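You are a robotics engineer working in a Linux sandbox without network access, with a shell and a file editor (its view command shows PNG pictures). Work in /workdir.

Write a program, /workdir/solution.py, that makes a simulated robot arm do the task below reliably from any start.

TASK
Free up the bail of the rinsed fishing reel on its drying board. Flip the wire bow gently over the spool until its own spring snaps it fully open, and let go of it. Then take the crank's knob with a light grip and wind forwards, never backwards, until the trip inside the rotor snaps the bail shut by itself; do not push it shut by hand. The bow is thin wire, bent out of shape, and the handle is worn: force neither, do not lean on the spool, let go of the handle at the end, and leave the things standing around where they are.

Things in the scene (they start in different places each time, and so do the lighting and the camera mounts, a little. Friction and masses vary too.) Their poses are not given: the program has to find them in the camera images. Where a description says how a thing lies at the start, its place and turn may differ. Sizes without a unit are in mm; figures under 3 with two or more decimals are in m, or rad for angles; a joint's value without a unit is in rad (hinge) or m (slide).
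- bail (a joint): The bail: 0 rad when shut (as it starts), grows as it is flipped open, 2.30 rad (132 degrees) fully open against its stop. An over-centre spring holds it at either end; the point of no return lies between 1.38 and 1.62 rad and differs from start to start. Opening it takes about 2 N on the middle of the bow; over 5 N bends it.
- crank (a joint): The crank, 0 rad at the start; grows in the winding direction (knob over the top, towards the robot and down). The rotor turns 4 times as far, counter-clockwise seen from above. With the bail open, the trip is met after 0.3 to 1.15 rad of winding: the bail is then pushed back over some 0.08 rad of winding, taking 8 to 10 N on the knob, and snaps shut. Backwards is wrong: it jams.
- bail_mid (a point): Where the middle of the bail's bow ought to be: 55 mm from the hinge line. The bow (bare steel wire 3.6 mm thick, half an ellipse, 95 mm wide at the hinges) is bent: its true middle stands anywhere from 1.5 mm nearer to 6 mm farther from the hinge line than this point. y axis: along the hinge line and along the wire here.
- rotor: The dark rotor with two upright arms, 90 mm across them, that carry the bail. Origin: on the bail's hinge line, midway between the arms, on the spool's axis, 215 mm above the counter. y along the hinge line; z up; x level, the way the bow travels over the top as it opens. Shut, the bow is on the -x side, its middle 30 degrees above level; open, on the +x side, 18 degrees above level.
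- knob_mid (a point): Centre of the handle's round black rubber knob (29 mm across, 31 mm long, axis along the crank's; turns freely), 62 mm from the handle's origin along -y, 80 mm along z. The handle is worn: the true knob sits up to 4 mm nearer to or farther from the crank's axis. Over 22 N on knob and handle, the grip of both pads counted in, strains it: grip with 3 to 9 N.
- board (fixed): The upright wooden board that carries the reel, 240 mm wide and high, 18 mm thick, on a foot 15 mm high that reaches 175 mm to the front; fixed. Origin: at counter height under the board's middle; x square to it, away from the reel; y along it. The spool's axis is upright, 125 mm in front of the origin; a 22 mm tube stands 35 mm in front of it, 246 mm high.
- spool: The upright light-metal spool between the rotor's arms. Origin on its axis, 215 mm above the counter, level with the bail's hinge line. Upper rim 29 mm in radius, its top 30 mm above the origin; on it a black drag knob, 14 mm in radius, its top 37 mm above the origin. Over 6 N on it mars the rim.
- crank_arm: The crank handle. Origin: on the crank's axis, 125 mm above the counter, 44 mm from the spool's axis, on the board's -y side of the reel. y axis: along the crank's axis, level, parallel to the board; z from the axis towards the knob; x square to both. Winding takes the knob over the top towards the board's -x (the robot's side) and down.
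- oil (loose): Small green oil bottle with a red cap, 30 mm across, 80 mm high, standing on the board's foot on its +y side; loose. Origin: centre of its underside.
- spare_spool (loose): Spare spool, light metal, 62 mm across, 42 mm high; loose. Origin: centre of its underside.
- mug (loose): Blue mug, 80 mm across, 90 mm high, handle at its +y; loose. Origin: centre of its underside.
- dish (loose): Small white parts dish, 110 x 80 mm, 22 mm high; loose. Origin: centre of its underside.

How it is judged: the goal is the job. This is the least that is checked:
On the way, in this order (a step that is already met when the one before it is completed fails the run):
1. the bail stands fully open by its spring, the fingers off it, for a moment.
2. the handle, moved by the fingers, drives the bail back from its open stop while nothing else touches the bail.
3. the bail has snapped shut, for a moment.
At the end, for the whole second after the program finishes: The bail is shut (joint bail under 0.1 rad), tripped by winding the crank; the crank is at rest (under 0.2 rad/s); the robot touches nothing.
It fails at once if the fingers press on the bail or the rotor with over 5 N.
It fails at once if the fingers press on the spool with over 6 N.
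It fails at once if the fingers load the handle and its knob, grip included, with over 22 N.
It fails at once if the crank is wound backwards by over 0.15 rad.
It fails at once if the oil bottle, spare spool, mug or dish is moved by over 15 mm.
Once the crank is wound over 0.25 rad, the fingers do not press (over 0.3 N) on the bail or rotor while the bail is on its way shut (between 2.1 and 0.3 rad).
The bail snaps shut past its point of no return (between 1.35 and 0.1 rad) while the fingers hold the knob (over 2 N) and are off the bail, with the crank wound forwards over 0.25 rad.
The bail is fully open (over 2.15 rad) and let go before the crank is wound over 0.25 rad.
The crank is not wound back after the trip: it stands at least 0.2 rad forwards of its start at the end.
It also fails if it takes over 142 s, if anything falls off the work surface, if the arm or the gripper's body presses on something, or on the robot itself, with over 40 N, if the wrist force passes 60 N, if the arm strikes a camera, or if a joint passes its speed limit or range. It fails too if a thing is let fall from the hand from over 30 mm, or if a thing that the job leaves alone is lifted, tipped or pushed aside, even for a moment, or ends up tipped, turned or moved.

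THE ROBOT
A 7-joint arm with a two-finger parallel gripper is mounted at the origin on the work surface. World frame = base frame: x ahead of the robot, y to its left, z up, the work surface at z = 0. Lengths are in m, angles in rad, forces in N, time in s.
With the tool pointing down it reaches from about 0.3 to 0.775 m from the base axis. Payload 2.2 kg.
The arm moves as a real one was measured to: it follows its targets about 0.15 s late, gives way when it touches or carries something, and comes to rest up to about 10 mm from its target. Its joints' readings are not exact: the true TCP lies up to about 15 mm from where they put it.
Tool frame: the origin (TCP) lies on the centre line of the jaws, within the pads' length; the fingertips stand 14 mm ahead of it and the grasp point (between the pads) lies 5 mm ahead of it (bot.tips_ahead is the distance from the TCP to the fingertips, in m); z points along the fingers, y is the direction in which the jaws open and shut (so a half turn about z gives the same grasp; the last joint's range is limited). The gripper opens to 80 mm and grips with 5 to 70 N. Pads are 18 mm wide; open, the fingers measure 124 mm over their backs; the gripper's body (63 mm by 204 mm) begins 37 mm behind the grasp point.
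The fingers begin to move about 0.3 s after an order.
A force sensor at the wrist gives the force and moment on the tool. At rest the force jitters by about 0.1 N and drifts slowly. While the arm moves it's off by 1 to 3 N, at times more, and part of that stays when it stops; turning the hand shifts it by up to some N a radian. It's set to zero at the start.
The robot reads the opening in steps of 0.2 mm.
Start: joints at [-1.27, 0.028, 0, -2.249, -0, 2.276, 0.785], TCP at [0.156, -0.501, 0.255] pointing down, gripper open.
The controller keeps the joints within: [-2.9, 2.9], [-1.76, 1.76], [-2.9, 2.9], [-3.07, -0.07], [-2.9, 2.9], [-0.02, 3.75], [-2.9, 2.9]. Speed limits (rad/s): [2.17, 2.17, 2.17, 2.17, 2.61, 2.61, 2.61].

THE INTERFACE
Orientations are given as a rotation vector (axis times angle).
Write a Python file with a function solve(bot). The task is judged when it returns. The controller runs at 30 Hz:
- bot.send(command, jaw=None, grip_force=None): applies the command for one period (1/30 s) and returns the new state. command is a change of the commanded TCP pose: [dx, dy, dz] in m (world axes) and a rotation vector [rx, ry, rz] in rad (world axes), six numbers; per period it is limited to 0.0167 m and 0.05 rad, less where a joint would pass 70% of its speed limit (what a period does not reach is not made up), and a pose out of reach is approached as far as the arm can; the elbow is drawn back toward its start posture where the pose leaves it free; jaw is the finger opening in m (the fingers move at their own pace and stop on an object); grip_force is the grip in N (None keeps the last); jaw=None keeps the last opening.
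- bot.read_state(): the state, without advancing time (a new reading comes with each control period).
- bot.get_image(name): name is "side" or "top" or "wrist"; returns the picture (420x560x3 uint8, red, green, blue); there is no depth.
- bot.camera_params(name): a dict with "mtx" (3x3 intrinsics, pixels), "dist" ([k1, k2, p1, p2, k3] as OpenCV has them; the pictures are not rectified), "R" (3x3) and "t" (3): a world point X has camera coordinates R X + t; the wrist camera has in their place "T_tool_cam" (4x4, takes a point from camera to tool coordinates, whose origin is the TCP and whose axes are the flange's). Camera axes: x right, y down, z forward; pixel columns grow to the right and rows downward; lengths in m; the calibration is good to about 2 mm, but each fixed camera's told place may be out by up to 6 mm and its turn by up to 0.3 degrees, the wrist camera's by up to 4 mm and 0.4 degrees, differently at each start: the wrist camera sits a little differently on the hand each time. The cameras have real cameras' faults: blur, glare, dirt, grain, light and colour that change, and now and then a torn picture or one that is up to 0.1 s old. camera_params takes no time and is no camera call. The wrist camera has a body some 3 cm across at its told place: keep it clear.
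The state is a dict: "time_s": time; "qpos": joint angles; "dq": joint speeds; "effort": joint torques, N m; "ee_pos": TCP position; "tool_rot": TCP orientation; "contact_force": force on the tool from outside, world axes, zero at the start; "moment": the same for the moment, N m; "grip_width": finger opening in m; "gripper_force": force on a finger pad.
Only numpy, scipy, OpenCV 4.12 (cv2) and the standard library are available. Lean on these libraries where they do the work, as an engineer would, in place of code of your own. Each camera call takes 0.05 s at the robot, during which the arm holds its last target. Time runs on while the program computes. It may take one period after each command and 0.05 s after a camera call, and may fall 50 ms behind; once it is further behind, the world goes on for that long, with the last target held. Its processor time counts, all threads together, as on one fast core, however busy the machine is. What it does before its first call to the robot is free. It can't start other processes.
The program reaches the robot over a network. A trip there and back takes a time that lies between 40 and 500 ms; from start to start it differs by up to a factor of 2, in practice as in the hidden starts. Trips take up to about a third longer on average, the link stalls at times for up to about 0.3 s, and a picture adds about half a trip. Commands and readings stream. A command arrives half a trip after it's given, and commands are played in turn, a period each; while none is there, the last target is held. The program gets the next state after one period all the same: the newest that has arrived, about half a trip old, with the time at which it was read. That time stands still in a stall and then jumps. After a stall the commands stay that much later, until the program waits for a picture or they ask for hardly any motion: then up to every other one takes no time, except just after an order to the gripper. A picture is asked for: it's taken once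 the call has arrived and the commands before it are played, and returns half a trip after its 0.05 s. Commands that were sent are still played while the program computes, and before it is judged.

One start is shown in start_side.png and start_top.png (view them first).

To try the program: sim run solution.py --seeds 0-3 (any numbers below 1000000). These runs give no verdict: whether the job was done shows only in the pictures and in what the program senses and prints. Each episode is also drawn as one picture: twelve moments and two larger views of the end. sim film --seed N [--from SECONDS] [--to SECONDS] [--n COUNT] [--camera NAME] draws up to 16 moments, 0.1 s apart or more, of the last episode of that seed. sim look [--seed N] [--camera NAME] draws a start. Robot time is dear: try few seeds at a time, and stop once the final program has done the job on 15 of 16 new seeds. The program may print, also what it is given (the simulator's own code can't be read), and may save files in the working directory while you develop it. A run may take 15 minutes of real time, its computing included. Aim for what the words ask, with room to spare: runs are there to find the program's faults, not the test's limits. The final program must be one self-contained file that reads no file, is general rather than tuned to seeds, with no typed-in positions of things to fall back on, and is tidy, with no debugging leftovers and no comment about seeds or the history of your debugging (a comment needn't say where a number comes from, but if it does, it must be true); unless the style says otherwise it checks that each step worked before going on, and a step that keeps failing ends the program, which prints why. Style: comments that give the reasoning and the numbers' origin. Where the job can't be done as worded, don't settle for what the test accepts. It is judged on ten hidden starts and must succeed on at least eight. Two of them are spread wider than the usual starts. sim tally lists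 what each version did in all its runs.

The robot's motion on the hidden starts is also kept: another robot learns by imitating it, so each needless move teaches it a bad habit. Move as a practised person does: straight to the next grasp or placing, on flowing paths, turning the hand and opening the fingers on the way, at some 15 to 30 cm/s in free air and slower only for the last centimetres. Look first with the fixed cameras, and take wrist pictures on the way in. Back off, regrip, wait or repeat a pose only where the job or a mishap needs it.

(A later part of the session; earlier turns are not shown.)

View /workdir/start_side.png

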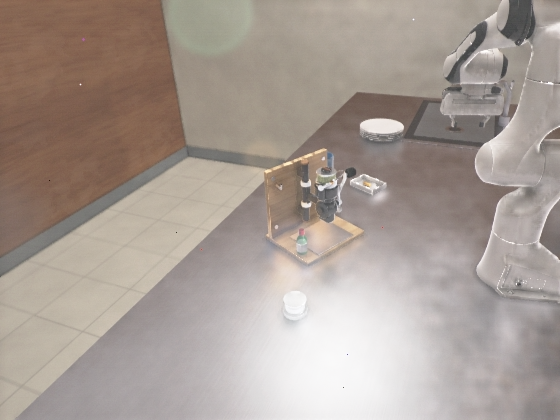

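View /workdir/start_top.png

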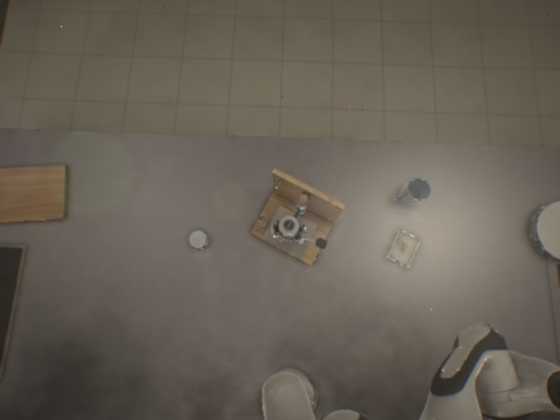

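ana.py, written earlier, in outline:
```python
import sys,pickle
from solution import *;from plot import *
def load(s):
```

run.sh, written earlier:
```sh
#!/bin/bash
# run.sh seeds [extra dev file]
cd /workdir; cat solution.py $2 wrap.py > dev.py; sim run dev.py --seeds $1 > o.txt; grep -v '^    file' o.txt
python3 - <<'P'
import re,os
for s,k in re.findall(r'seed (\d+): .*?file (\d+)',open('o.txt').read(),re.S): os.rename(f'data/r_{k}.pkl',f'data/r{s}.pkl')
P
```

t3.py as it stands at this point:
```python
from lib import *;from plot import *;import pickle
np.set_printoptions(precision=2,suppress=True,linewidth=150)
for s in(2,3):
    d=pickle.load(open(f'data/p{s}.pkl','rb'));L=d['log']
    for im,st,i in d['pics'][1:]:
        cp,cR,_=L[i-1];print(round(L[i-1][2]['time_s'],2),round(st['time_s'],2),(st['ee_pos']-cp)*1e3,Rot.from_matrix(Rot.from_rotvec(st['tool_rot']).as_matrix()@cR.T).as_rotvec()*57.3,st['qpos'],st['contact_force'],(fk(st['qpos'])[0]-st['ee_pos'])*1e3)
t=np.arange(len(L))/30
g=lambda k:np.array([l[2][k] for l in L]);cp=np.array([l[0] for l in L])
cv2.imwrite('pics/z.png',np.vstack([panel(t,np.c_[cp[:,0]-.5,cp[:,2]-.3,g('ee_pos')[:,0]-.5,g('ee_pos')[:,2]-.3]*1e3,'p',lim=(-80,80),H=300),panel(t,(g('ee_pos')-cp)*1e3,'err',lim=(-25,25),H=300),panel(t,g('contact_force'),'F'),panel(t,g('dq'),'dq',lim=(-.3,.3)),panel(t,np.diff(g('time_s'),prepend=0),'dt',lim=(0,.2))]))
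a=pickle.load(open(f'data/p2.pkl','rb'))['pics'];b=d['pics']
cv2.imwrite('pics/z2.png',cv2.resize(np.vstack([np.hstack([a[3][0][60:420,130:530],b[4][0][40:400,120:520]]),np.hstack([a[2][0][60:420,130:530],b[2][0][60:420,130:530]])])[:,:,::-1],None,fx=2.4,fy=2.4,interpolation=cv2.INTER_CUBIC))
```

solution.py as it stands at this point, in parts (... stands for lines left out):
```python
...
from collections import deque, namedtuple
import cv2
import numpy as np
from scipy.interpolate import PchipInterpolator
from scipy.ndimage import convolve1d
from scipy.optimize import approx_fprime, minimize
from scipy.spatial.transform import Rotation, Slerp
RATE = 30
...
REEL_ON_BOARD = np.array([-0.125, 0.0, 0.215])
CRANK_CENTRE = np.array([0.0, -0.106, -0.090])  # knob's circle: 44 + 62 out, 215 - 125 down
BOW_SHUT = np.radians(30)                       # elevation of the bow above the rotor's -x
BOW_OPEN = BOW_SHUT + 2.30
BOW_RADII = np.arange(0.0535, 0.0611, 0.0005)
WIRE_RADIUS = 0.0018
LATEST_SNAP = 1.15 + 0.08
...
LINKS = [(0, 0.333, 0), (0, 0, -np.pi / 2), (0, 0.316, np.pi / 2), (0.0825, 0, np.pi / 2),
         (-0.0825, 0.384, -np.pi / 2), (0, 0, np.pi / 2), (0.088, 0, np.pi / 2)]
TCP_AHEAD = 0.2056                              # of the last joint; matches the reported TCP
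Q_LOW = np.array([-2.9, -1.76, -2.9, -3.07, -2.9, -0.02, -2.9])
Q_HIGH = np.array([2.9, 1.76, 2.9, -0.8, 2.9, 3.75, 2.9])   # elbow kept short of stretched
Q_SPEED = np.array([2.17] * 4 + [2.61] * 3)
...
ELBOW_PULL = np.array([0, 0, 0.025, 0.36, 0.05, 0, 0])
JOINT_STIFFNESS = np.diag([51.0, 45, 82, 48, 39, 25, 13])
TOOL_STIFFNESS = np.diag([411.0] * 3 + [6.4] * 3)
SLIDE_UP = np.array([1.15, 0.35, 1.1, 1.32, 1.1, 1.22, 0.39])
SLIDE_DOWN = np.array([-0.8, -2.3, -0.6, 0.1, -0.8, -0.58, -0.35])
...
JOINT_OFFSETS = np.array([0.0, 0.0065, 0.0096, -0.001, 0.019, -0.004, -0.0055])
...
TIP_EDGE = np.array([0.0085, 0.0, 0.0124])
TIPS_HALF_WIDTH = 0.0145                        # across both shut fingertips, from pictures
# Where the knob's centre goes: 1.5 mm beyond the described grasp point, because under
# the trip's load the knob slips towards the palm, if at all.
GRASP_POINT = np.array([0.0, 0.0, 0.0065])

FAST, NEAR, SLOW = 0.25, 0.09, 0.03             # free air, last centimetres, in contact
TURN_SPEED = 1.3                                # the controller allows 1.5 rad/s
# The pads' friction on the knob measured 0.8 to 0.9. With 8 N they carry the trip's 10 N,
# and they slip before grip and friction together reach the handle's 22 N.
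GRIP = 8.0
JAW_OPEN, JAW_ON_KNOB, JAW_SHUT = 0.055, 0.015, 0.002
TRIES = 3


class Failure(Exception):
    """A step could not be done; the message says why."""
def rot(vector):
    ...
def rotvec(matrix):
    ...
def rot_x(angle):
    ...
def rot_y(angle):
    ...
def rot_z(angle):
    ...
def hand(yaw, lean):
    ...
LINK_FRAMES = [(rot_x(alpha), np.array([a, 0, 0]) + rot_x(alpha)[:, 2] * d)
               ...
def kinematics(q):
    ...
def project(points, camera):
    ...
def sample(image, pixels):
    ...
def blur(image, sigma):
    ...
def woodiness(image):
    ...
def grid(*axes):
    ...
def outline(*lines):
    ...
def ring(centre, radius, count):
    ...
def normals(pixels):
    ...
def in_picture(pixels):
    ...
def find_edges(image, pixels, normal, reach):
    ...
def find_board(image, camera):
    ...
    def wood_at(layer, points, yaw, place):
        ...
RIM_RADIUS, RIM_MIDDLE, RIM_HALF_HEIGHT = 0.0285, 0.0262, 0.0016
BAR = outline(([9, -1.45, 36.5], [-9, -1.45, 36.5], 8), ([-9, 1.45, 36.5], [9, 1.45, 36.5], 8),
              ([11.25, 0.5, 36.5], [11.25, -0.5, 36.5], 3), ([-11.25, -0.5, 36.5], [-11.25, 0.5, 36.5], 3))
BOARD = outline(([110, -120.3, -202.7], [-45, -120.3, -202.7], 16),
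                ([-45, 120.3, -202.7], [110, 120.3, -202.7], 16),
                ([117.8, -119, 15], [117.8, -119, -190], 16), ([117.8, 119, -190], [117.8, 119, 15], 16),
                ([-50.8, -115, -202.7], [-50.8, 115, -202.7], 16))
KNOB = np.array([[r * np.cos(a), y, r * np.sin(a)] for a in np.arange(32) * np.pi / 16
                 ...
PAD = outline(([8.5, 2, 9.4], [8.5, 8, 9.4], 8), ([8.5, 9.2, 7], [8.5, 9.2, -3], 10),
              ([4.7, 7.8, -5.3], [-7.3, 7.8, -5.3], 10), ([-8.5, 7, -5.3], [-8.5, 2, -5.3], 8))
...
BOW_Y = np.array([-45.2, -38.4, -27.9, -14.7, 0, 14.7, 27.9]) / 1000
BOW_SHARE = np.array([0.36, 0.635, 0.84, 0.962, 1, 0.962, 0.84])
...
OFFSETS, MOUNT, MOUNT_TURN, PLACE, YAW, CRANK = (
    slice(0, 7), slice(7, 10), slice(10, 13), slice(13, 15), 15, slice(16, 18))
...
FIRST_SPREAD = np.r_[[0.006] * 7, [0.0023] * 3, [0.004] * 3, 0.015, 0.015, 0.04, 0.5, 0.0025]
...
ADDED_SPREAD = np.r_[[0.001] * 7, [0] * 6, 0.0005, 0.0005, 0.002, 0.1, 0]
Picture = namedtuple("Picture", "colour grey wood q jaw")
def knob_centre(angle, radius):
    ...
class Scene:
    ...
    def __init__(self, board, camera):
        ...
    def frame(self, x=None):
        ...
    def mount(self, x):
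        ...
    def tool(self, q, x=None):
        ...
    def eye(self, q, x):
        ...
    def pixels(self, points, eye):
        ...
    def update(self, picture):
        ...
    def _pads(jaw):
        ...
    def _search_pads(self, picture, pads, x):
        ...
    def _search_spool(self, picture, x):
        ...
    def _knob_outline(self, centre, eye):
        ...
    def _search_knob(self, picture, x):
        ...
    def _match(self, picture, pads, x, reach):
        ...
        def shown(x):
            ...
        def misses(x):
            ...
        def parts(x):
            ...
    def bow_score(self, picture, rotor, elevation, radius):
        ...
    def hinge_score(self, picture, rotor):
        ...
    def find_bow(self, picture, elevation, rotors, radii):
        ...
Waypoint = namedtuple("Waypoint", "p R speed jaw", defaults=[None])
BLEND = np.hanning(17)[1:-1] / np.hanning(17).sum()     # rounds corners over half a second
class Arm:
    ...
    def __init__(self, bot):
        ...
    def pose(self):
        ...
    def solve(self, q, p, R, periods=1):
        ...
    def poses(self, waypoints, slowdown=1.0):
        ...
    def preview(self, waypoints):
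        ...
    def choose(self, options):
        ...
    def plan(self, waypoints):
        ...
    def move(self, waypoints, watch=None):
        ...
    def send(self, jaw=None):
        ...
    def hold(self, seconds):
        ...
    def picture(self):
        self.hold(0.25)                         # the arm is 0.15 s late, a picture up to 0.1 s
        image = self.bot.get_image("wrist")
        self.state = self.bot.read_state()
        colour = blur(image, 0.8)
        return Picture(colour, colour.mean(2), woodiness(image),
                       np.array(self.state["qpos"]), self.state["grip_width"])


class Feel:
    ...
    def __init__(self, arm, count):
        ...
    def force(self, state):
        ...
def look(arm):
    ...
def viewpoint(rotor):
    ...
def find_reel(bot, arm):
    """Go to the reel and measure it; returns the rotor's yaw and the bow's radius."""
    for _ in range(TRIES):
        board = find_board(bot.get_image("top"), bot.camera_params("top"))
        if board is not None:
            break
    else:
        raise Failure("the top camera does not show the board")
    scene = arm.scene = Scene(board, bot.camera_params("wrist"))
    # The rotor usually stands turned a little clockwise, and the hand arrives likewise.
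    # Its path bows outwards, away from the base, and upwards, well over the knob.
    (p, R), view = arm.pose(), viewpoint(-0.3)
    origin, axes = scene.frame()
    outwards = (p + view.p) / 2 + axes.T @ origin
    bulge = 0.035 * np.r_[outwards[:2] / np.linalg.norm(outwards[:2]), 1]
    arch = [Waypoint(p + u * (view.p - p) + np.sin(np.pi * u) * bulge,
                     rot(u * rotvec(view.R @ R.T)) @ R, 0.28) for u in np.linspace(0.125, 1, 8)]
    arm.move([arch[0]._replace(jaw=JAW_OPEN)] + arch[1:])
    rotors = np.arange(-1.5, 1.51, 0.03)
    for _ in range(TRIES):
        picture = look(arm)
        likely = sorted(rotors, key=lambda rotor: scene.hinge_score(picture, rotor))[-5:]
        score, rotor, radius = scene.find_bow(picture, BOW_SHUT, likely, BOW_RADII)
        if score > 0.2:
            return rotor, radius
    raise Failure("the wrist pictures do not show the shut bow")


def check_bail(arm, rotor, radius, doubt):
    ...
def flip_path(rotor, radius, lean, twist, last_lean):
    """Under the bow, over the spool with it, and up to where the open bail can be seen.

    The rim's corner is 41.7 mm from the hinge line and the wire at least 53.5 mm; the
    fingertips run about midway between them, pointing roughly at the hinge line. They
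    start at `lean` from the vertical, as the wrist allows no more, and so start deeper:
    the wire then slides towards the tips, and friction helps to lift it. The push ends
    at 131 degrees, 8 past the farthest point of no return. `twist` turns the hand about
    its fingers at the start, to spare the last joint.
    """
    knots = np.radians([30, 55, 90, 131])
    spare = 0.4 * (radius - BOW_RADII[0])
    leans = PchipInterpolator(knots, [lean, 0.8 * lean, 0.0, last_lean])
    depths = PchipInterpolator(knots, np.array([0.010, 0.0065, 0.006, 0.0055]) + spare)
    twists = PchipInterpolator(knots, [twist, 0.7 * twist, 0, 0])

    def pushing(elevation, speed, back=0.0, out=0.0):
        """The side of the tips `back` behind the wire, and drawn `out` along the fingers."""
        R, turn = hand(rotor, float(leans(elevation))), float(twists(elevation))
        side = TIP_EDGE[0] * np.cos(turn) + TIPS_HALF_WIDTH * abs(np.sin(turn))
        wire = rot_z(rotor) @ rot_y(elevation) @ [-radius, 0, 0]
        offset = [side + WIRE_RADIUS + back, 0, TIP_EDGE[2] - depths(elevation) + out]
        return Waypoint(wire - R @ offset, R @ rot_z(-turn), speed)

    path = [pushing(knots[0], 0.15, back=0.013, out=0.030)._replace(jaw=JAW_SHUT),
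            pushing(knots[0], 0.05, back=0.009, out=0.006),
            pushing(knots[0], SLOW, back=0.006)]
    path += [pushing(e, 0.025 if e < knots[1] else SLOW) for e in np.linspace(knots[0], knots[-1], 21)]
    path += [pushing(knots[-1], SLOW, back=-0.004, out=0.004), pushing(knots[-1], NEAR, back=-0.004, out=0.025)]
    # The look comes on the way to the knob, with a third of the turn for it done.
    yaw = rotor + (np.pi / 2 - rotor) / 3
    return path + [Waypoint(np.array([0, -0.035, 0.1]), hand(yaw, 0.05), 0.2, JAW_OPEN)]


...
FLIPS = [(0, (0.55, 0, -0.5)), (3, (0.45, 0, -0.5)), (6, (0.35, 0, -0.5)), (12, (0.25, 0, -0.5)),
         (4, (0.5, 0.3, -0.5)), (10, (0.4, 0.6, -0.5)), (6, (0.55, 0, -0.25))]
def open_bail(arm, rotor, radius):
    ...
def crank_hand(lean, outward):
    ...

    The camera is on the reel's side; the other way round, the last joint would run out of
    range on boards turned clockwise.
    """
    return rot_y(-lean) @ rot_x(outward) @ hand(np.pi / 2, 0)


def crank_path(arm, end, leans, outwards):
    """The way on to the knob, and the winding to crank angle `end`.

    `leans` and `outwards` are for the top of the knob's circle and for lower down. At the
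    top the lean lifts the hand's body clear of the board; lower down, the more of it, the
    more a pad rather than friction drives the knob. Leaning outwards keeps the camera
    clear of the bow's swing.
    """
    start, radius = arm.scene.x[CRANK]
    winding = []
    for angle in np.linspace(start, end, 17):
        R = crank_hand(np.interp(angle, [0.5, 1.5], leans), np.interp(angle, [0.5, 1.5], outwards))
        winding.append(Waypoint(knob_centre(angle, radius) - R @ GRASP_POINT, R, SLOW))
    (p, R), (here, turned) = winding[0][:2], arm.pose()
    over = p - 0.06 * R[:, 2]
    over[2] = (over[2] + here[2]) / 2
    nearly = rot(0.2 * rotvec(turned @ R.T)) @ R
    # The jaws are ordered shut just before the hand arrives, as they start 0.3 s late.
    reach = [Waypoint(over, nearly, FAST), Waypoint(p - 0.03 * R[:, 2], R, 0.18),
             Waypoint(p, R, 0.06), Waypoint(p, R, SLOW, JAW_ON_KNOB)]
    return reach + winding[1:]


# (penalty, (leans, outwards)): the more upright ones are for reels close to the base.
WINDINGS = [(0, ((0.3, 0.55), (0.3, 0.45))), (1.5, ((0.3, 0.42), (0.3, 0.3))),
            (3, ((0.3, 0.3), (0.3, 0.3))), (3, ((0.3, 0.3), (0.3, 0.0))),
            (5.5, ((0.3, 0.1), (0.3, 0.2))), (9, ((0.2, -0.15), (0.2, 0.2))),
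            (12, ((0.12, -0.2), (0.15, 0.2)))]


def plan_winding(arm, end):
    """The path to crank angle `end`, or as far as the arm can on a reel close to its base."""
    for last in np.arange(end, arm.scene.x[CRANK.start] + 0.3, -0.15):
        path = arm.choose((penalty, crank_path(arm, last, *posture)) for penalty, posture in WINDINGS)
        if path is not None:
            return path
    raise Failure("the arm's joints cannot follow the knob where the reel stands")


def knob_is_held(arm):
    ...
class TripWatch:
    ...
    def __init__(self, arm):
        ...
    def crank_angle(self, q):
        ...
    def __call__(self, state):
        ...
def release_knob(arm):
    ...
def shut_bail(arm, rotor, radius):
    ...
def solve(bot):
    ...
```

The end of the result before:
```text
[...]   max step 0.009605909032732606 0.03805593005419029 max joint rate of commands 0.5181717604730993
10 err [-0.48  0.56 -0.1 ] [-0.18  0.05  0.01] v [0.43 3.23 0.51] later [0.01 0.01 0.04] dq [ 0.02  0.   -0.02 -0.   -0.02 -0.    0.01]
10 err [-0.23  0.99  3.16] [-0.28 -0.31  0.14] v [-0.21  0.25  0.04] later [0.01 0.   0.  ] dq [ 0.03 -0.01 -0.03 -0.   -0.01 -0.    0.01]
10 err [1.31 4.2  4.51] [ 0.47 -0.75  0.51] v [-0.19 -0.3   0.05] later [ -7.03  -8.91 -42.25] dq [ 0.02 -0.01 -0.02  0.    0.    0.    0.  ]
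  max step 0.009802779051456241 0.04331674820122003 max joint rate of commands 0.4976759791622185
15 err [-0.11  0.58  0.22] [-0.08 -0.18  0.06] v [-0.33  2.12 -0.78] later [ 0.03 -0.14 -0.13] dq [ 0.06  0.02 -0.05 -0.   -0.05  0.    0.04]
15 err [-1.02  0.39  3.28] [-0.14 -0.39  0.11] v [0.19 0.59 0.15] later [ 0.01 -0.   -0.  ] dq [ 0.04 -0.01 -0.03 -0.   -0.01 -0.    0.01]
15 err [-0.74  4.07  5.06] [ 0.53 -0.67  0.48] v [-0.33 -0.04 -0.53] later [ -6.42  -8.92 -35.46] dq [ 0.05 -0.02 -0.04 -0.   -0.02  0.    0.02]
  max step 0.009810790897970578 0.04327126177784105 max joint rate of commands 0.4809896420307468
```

```bash
cd /workdir; python3 - <<'E'
exec(open('ed.py').read())
rep('''    # The rotor usually stands turned a little clockwise, and the hand arrives likewise.
    # Its path bows outwards, away from the base, and upwards, well over the knob.
    (p, R), view = arm.pose(), viewpoint(-0.3)''','''    # The path bows outwards, away from the base, and upwards, well over the knob.
    (p, R), view = arm.pose(), viewpoint(0.0)''')
rep("[0.010, 0.0065, 0.006, 0.0055]","[0.0105, 0.0075, 0.007, 0.0055]")
between("    path = [pushing(knots[0], 0.15","    path += [pushing(e,",'''    # The tips go in past the wire and come up to it the way it is about to move.
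    path = [pushing(knots[0], 0.15, back=0.013, out=0.028)._replace(jaw=JAW_SHUT),
            pushing(knots[0], 0.06, back=0.011, out=0.003),
            pushing(knots[0], SLOW, back=0.007, out=-0.004)]
''')
save()
E
cat > many.py <<'E'

def dev(bot):
    arm=Arm(bot);find_reel(bot,arm)
    for i in range(36): bot.get_image('wrist')
E
./run.sh 9 many.py; cat > t21.py <<'E'
from ana import *
d,L,sc,M,P=load(9);W=[p for p in d['pics'] if p[0]=='wrist'];x,cov,_=W[0][4];ims=np.array([w[1] for w in W]);med=np.median(ims,0);odd=[]
for i,(n,im,st,_,_) in enumerate(W):
    sc.x,sc.cov,sc.first=x.copy(),cov,True;c=blur(im,.8);p=Picture(c,c.mean(2),woodiness(im),st['qpos'],st['grip_width']);ok=sc.update(p)
    b=sc.find_bow(p,BOW_SHUT,sorted(np.arange(-1.5,1.51,.03),key=lambda r:sc.hinge_score(p,r))[-5:],BOW_RADII);df=abs(c-blur(med,.8)).mean();odd.append(df)
    print(i,ok,sc.tool(st['qpos'])[0]*1e3,sc.x[16:]*[1,1e3],np.array(b)*[1,1,1e3],round(df,1))
cv2.imwrite('pics/z.png',np.hstack([ims[i][:,:,::-1] for i in np.argsort(odd)[[0,-2,-1]]]))
E
python3 t21.py
```

View /workdir/pics/z.png

```text
seed 9: ran (28.72 s, 0.17 s of it while the program computed)
  peaks (forces smoothed over 0.04 s; joint_speed as a share of its limit): {'wrist_N': 1.56, 'joint_speed': 0.24}
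  printed:
    match {'rim': 0.89, 'bar': 1.0, 'board': 0.57, 'knob': 0.97, 'pads': 1.0} [-0.1 -1.5  0.8  0.8 -4.7 -2.  -6.2  0.9]
    bow 0.5 [ 0.533 -0.33   0.06 ] mid -0.30 [0.143 0.085]
seed 9 drawn, picture: /workdir/pics/film_39_9.png
1 run
0 True [-57.46 -10.3   84.07] [ 0.14 84.64] [ 0.53 -0.33 59.5 ] 2.4
1 True [-57.47  -9.4   84.81] [ 0.14 84.61] [ 0.45 -0.3  61.  ] 1.3
2 True [-57.48  -9.41  84.81] [ 0.14 84.65] [ 0.45 -0.3  61.  ] 1.4
3 True [-57.5   -9.4   84.87] [ 0.14 84.66] [ 0.46 -0.33 59.5 ] 1.2
4 True [-57.47  -9.4   84.87] [ 0.14 84.68] [ 0.46 -0.3  61.  ] 1.0
5 True [-57.49  -9.43  84.84] [ 0.14 84.66] [ 0.45 -0.3  61.  ] 1.0
6 True [-57.48  -9.4   84.8 ] [ 0.14 84.59] [ 0.46 -0.33 61.  ] 1.3
7 True [-57.48  -9.39  84.82] [ 0.14 84.63] [ 0.46 -0.33 59.5 ] 1.7
8 True [-57.47  -9.42  84.89] [ 0.14 84.7 ] [ 0.44 -0.33 59.5 ] 3.5
9 True [-57.5   -9.42  84.84] [ 0.14 84.66] [ 0.45 -0.33 59.5 ] 1.5
10 True [-57.49  -9.43  84.86] [ 0.14 84.68] [ 0.45 -0.33 59.5 ] 1.0
11 True [-57.46  -9.42  84.89] [ 0.14 84.67] [ 0.45 -0.3  61.  ] 1.0
12 True [-57.48  -9.39  84.76] [ 0.14 84.57] [ 0.46 -0.3  61.  ] 1.0
13 True [-57.49  -9.41  84.79] [ 0.14 84.62] [ 0.46 -0.3  61.  ] 4.3
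14 True [-57.5   -9.4   84.85] [ 0.14 84.65] [ 0.45 -0.3  61.  ] 1.5
15 True [-57.47  -9.42  84.88] [ 0.14 84.65] [ 0.45 -0.3  61.  ] 1.5
16 True [-57.5   -9.4   84.77] [ 0.14 84.6 ] [ 0.47 -0.3  61.  ] 1.7
17 True [-57.48  -9.42  84.81] [ 0.14 84.63] [ 0.45 -0.33 59.5 ] 5.1
18 True [-57.51  -9.41  84.8 ] [ 0.14 84.65] [ 0.46 -0.33 59.5 ] 1.0
19 True [-57.49  -9.4   84.84] [ 0.14 84.64] [ 0.45 -0.3  61.  ] 1.0
20 True [-57.49  -9.41  84.83] [ 0.14 84.63] [ 0.46 -0.3  61.  ] 1.2
21 True [-57.47  -9.41  84.84] [ 0.14 84.65] [ 0.47 -0.33 59.5 ] 1.7
22 True [-57.47  -9.4   84.84] [ 0.14 84.63] [ 0.46 -0.3  61.  ] 1.3
23 True [-57.49  -9.4   84.86] [ 0.14 84.68] [ 0.46 -0.33 59.5 ] 1.1
24 True [-57.5   -9.43  84.84] [ 0.14 84.64] [ 0.46 -0.3  61.  ] 1.3
25 True [-57.49  -9.41  84.81] [ 0.14 84.65] [ 0.46 -0.3  61.  ] 1.2
26 True [-57.49  -9.4   84.81] [ 0.14 84.61] [ 0.46 -0.3  61.  ] 1.6
27 True [-57.49  -9.43  84.83] [ 0.14 84.65] [ 0.46 -0.3  61.  ] 1.2
28 True [-57.46  -9.41  84.83] [ 0.14 84.63] [ 0.47 -0.33 59.5 ] 1.6
29 True [-57.49  -9.43  84.83] [ 0.14 84.65] [ 0.47 -0.33 59.5 ] 1.4
30 True [-57.48  -9.4   84.82] [ 0.14 84.63] [ 0.46 -0.33 59.5 ] 3.2
31 True [-57.49  -9.43  84.85] [ 0.14 84.67] [ 0.46 -0.33 59.5 ] 1.3
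32 True [-57.49  -9.43  84.85] [ 0.14 84.63] [ 0.44 -0.3  61.  ] 1.1
33 True [-57.48  -9.43  84.84] [ 0.14 84.68] [ 0.45 -0.3  61.  ] 1.2
34 True [-57.48  -9.41  84.86] [ 0.14 84.67] [ 0.46 -0.33 59.5 ] 1.9
35 True [-57.48  -9.41  84.8 ] [ 0.14 84.6 ] [ 0.47 -0.33 59.5 ] 1.5
36 True [-57.49  -9.43  84.85] [ 0.14 84.68] [ 0.45 -0.33 59.5 ] 1.0
```

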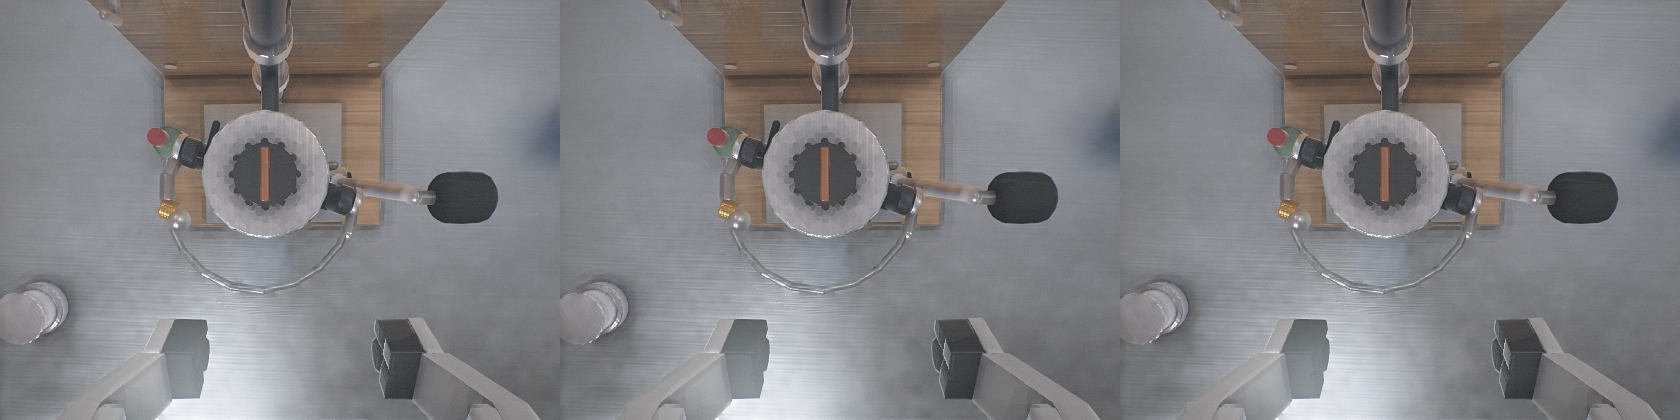

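```bash
cd /workdir; python3 - <<'E'
exec(open('ed.py').read())
rep("self.hold(0.25)                         # the arm is 0.15 s late, a picture up to 0.1 s","self.hold(0.33)                         # the arm is 0.15 s late, a picture up to 0.1 s")
rep("With 8 N they carry","With 7.5 N they carry");rep("GRIP = 8.0","GRIP = 7.5")
rep("def crank_path(arm, end, leans, outwards):","def crank_path(arm, end, leans, outward):")
between("    `leans` and `outwards`",'    """\n    start, radius','''    `leans` are for the top of the knob's circle and for lower down. At the top the lean
    lifts the hand's body clear of the board; lower down, the more of it, the more a pad
    rather than friction drives the knob. Leaning `outward` keeps the camera clear of the
    bow's swing; it stays the same throughout, so the pads do not twist on the knob.
''')
rep("np.interp(angle, [0.5, 1.5], outwards))","outward)")
between("# (penalty, (leans, outwards))","def plan_winding",'''# (penalty, (leans, outward)): the more upright ones are for reels close to the base.
WINDINGS = [(0, ((0.3, 0.55), 0.4)), (1.5, ((0.3, 0.42), 0.3)), (3, ((0.3, 0.3), 0.3)),
            (4, ((0.3, 0.3), 0.15)), (5.5, ((0.3, 0.1), 0.2)), (9, ((0.2, -0.15), 0.2)),
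            (12, ((0.12, -0.2), 0.17))]


''')
save()
E
OMP_NUM_THREADS=1 python3 t16.py
cat > fault.py <<'E'

_n=[0,0]
_fp=flip_path;_pw=plan_winding;_cb=check_bail
def flip_path(rotor,radius,*a): return _fp(rotor,radius+(.009 if _n[0]==0 else 0),*a)
def check_bail(*a):
    _n[0]+=1;r=_cb(*a);print('check',r);return r
def plan_winding(arm,end):
    _n[1]+=1;return _pw(arm,end if _n[1]>1 else arm.scene.x[16]+.35)
E
./run.sh 3,7 fault.py
```

```text
[ 0.58  0.07 -0.38  0.2  -0.15] (0.45, 0, -0.5) [0.54 1.63] [0.48 0.45 0.64 0.19 0.19 0.4  0.42] [2.97 6.67 2.57 4.87 3.57 2.23 1.5 ]
[ 0.56  0.19  0.19 -0.54  0.2 ] (0.55, 0, -0.5) [0.55 1.63] [0.4  0.52 0.78 0.31 0.31 0.41 0.55] [3.2  7.43 2.93 4.87 1.77 1.67 1.4 ]
[ 0.58  0.1  -0.39  0.2  -0.19] (0.55, 0, -0.5) [0.54 1.63] [0.46 0.48 0.6  0.16 0.16 0.37 0.4 ] [3.03 6.83 2.57 4.87 4.73 3.83 1.53]
[ 0.63  0.12  0.02 -0.81 -0.32] (0.55, 0, -0.5) [0.4  1.63] [0.53 0.36 1.   0.67 0.64 0.68 0.76] [3.1  7.6  2.83 4.83 1.43 1.37 1.27]
[ 0.42  0.11 -0.63 -0.8  -0.3 ] (0.5, 0.3, -0.5) [-0.15  1.63] [0.21 0.15 0.18 0.03 0.05 0.03 0.03] [2.93 7.17 2.27 4.8  1.4  1.33 1.27]
[ 0.52  0.11 -0.22  0.48 -0.09] (0.55, 0, -0.5) [0.55 1.63] [0.36 0.23 0.49 0.13 0.13 0.25 0.26] [2.97 6.8  2.33 4.87 3.3  2.3  1.5 ]
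[ 0.58  0.02 -0.53  0.45 -0.18] (0.45, 0, -0.5) [0.54 1.63] [0.51 0.42 0.57 0.12 0.12 0.34 0.36] [2.83 6.77 2.4  4.87 4.03 4.13 1.63]
[ 0.63  0.24  0.6  -0.84  0.19] (0.55, 0, -0.25) [0.55 1.63] [0.5  0.35 0.79 0.89 0.97 0.97 1.03] [3.4  7.7  2.7  4.87 1.6  1.53 1.4 ]
[ 0.54  0.17  0.03 -0.58 -0.29] (0.55, 0, -0.5) [0.51 1.63] [0.38 0.37 0.74 0.5  0.42 0.44 0.49] [3.13 7.37 3.   4.87 1.73 1.37 1.3 ]
[ 0.47  0.21  0.6  -0.87 -0.34] (0.55, 0, -0.5) [0.5  1.63] [0.3  0.32 0.79 0.51 0.51 0.56 0.58] [3.07 7.5  2.93 4.87 1.43 1.37 1.27]
[ 0.6   0.15  0.6  -0.89 -0.07] (0.55, 0, -0.5) [0.55 1.63] [0.53 0.28 0.9  0.85 0.88 0.9  1.  ] [3.1  8.17 2.73 4.87 1.53 1.43 1.33]
[ 0.52  0.05 -0.41  0.2  -0.31] (0.55, 0, -0.5) [0.5  1.63] [0.38 0.23 0.45 0.28 0.18 0.18 0.22] [2.8  6.57 2.5  4.87 3.67 2.87 1.27]
[ 0.59  0.17  0.45 -0.49 -0.2 ] (0.55, 0, -0.5) [0.53 1.63] [0.48 0.26 1.06 0.78 0.75 0.8  0.86] [3.13 8.07 2.6  4.87 1.5  1.4  1.3 ]
[ 0.58  0.01  0.08 -0.83  0.27] (0.55, 0, -0.5) [0.55 1.63] [0.56 0.45 0.87 0.41 0.41 0.46 0.65] [2.7  7.87 2.97 4.87 1.63 1.57 1.43]
[ 0.64  0.21  0.09 -0.81  0.04] (0.55, 0, -0.5) [0.42 1.63] [0.48 0.29 0.86 0.6  0.6  0.66 0.73] [3.4  7.5  2.87 4.83 1.53 1.47 1.37]
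(array([-0.2 , -0.18, -0.17, -0.15, -0.14,  0.1 ,  0.11,  0.12,  0.13,  0.14,  0.3 ,  0.4 ,  0.42,  0.5 ,  0.51,  0.52,  0.53,  0.54,  0.55]), array([ 7,  1,  1, 12,  2, 20,  1,  2,  4,  1, 20,  2,  1, 11,  9,  9,  9, 13, 75]))
seed 3: ran (32.46 s, 0.76 s of it while the program computed)
  peaks (forces smoothed over 0.04 s; joint_speed as a share of its limit): {'wrist_N': 10.38, 'joint_speed': 0.52}
  printed:
    match {'rim': 0.69, 'bar': 1.0, 'board': 0.66, 'knob': 0.97, 'pads': 0.9} [-1.1 -0.5  1.1 -2.1  0.1 -2.7  0.   6.8]
    bow 0.5 [ 0.541 -0.72   0.06 ] mid -0.69 [-0.203  0.08 ]
    match {'rim': 0.75, 'bar': 0.95, 'board': 0.74, 'knob': 1.0} [ 0.  -0.   0.  -0.3 -0.2 -0.2  0.1 -0.1]
    bow 0.5 [ 0.06 -0.84  0.06] mid -0.72 [-0.205  0.08 ]
    bow 2.8 [ 0.509 -0.66   0.06 ] mid -0.72 [-0.205  0.08 ]
    check (True, np.float64(-0.6599999999999993))
    match {'rim': 0.97, 'bar': 0.91, 'board': 0.85, 'knob': 0.97} [-0.2 -0.5 -0.2 -2.9  2.8 -2.6  0.1 -3.5]
    bow 0.5 [0.141 0.14  0.061] mid 0.74 [0.103 0.08 ]
    bow 2.8 [0.723 0.5   0.06 ] mid 0.74 [0.103 0.08 ]
    check (True, np.float64(0.49986059765063084))
    match {'rim': 0.96, 'bar': 1.0, 'board': 0.76, 'knob': 0.78} [-0.  -0.2  0.  -1.4  0.  -1.3  0.  -0.2]
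    bow 0.5 [0.42  5.418 0.061] mid 5.66 [1.356 0.08 ]
    bow 2.8 [0.075 6.018 0.06 ] mid 5.66 [1.356 0.08 ]
    check (False, np.float64(5.418060363486507))
    Done: the bail was opened, and winding has tripped it shut.
seed 7: ran (30.3 s, 0.72 s of it while the program computed)
  peaks (forces smoothed over 0.04 s; joint_speed as a share of its limit): {'wrist_N': 10.55, 'joint_speed': 0.54}
  printed:
    match {'rim': 0.81, 'bar': 1.0, 'board': 0.62, 'knob': 0.95, 'pads': 0.99} [-0.7  1.   0.3 -1.1  0.2 -2.4  2.3  4.8]
    bow 0.5 [ 0.377 -0.45   0.054] mid -0.39 [-0.042  0.08 ]
    match {'rim': 0.86, 'bar': 1.0, 'board': 0.65, 'knob': 1.0} [-0.1 -0.1 -0.1 -0.3  0.9 -0.3 -0.6 -0. ]
    bow 0.5 [ 0.071 -0.21   0.054] mid -0.45 [-0.042  0.08 ]
    bow 2.8 [ 0.438 -0.21   0.054] mid -0.45 [-0.042  0.08 ]
    check (True, np.float64(-0.20999999999999908))
    match {'rim': 0.92, 'bar': 0.95, 'board': 0.81, 'knob': 1.0} [-0.3 -0.1 -0.3 -0.5  3.7 -0.4  1.3 -3.9]
    bow 0.5 [0.124 0.59  0.054] mid 1.19 [0.27 0.08]
    bow 2.8 [0.608 0.89  0.054] mid 1.19 [0.27 0.08]
    check (True, np.float64(0.8897720910567886))
    match {'rim': 0.96, 'bar': 1.0, 'board': 0.82, 'knob': 0.53} [ 0.  -0.1  0.  -0.7 -0.5 -0.5 -0.2 -0.3]
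    bow 0.5 [0.586 4.218 0.054] mid 4.64 [1.136 0.08 ]
    bow 2.8 [0.13  4.038 0.054] mid 4.64 [1.136 0.08 ]
    check (False, np.float64(4.2177233270626715))
    Done: the bail was opened, and winding has tripped it shut.
seed 3 drawn, picture: /workdir/pics/film_41_3.png
seed 7 drawn, picture: /workdir/pics/film_41_7.png
2 run
```

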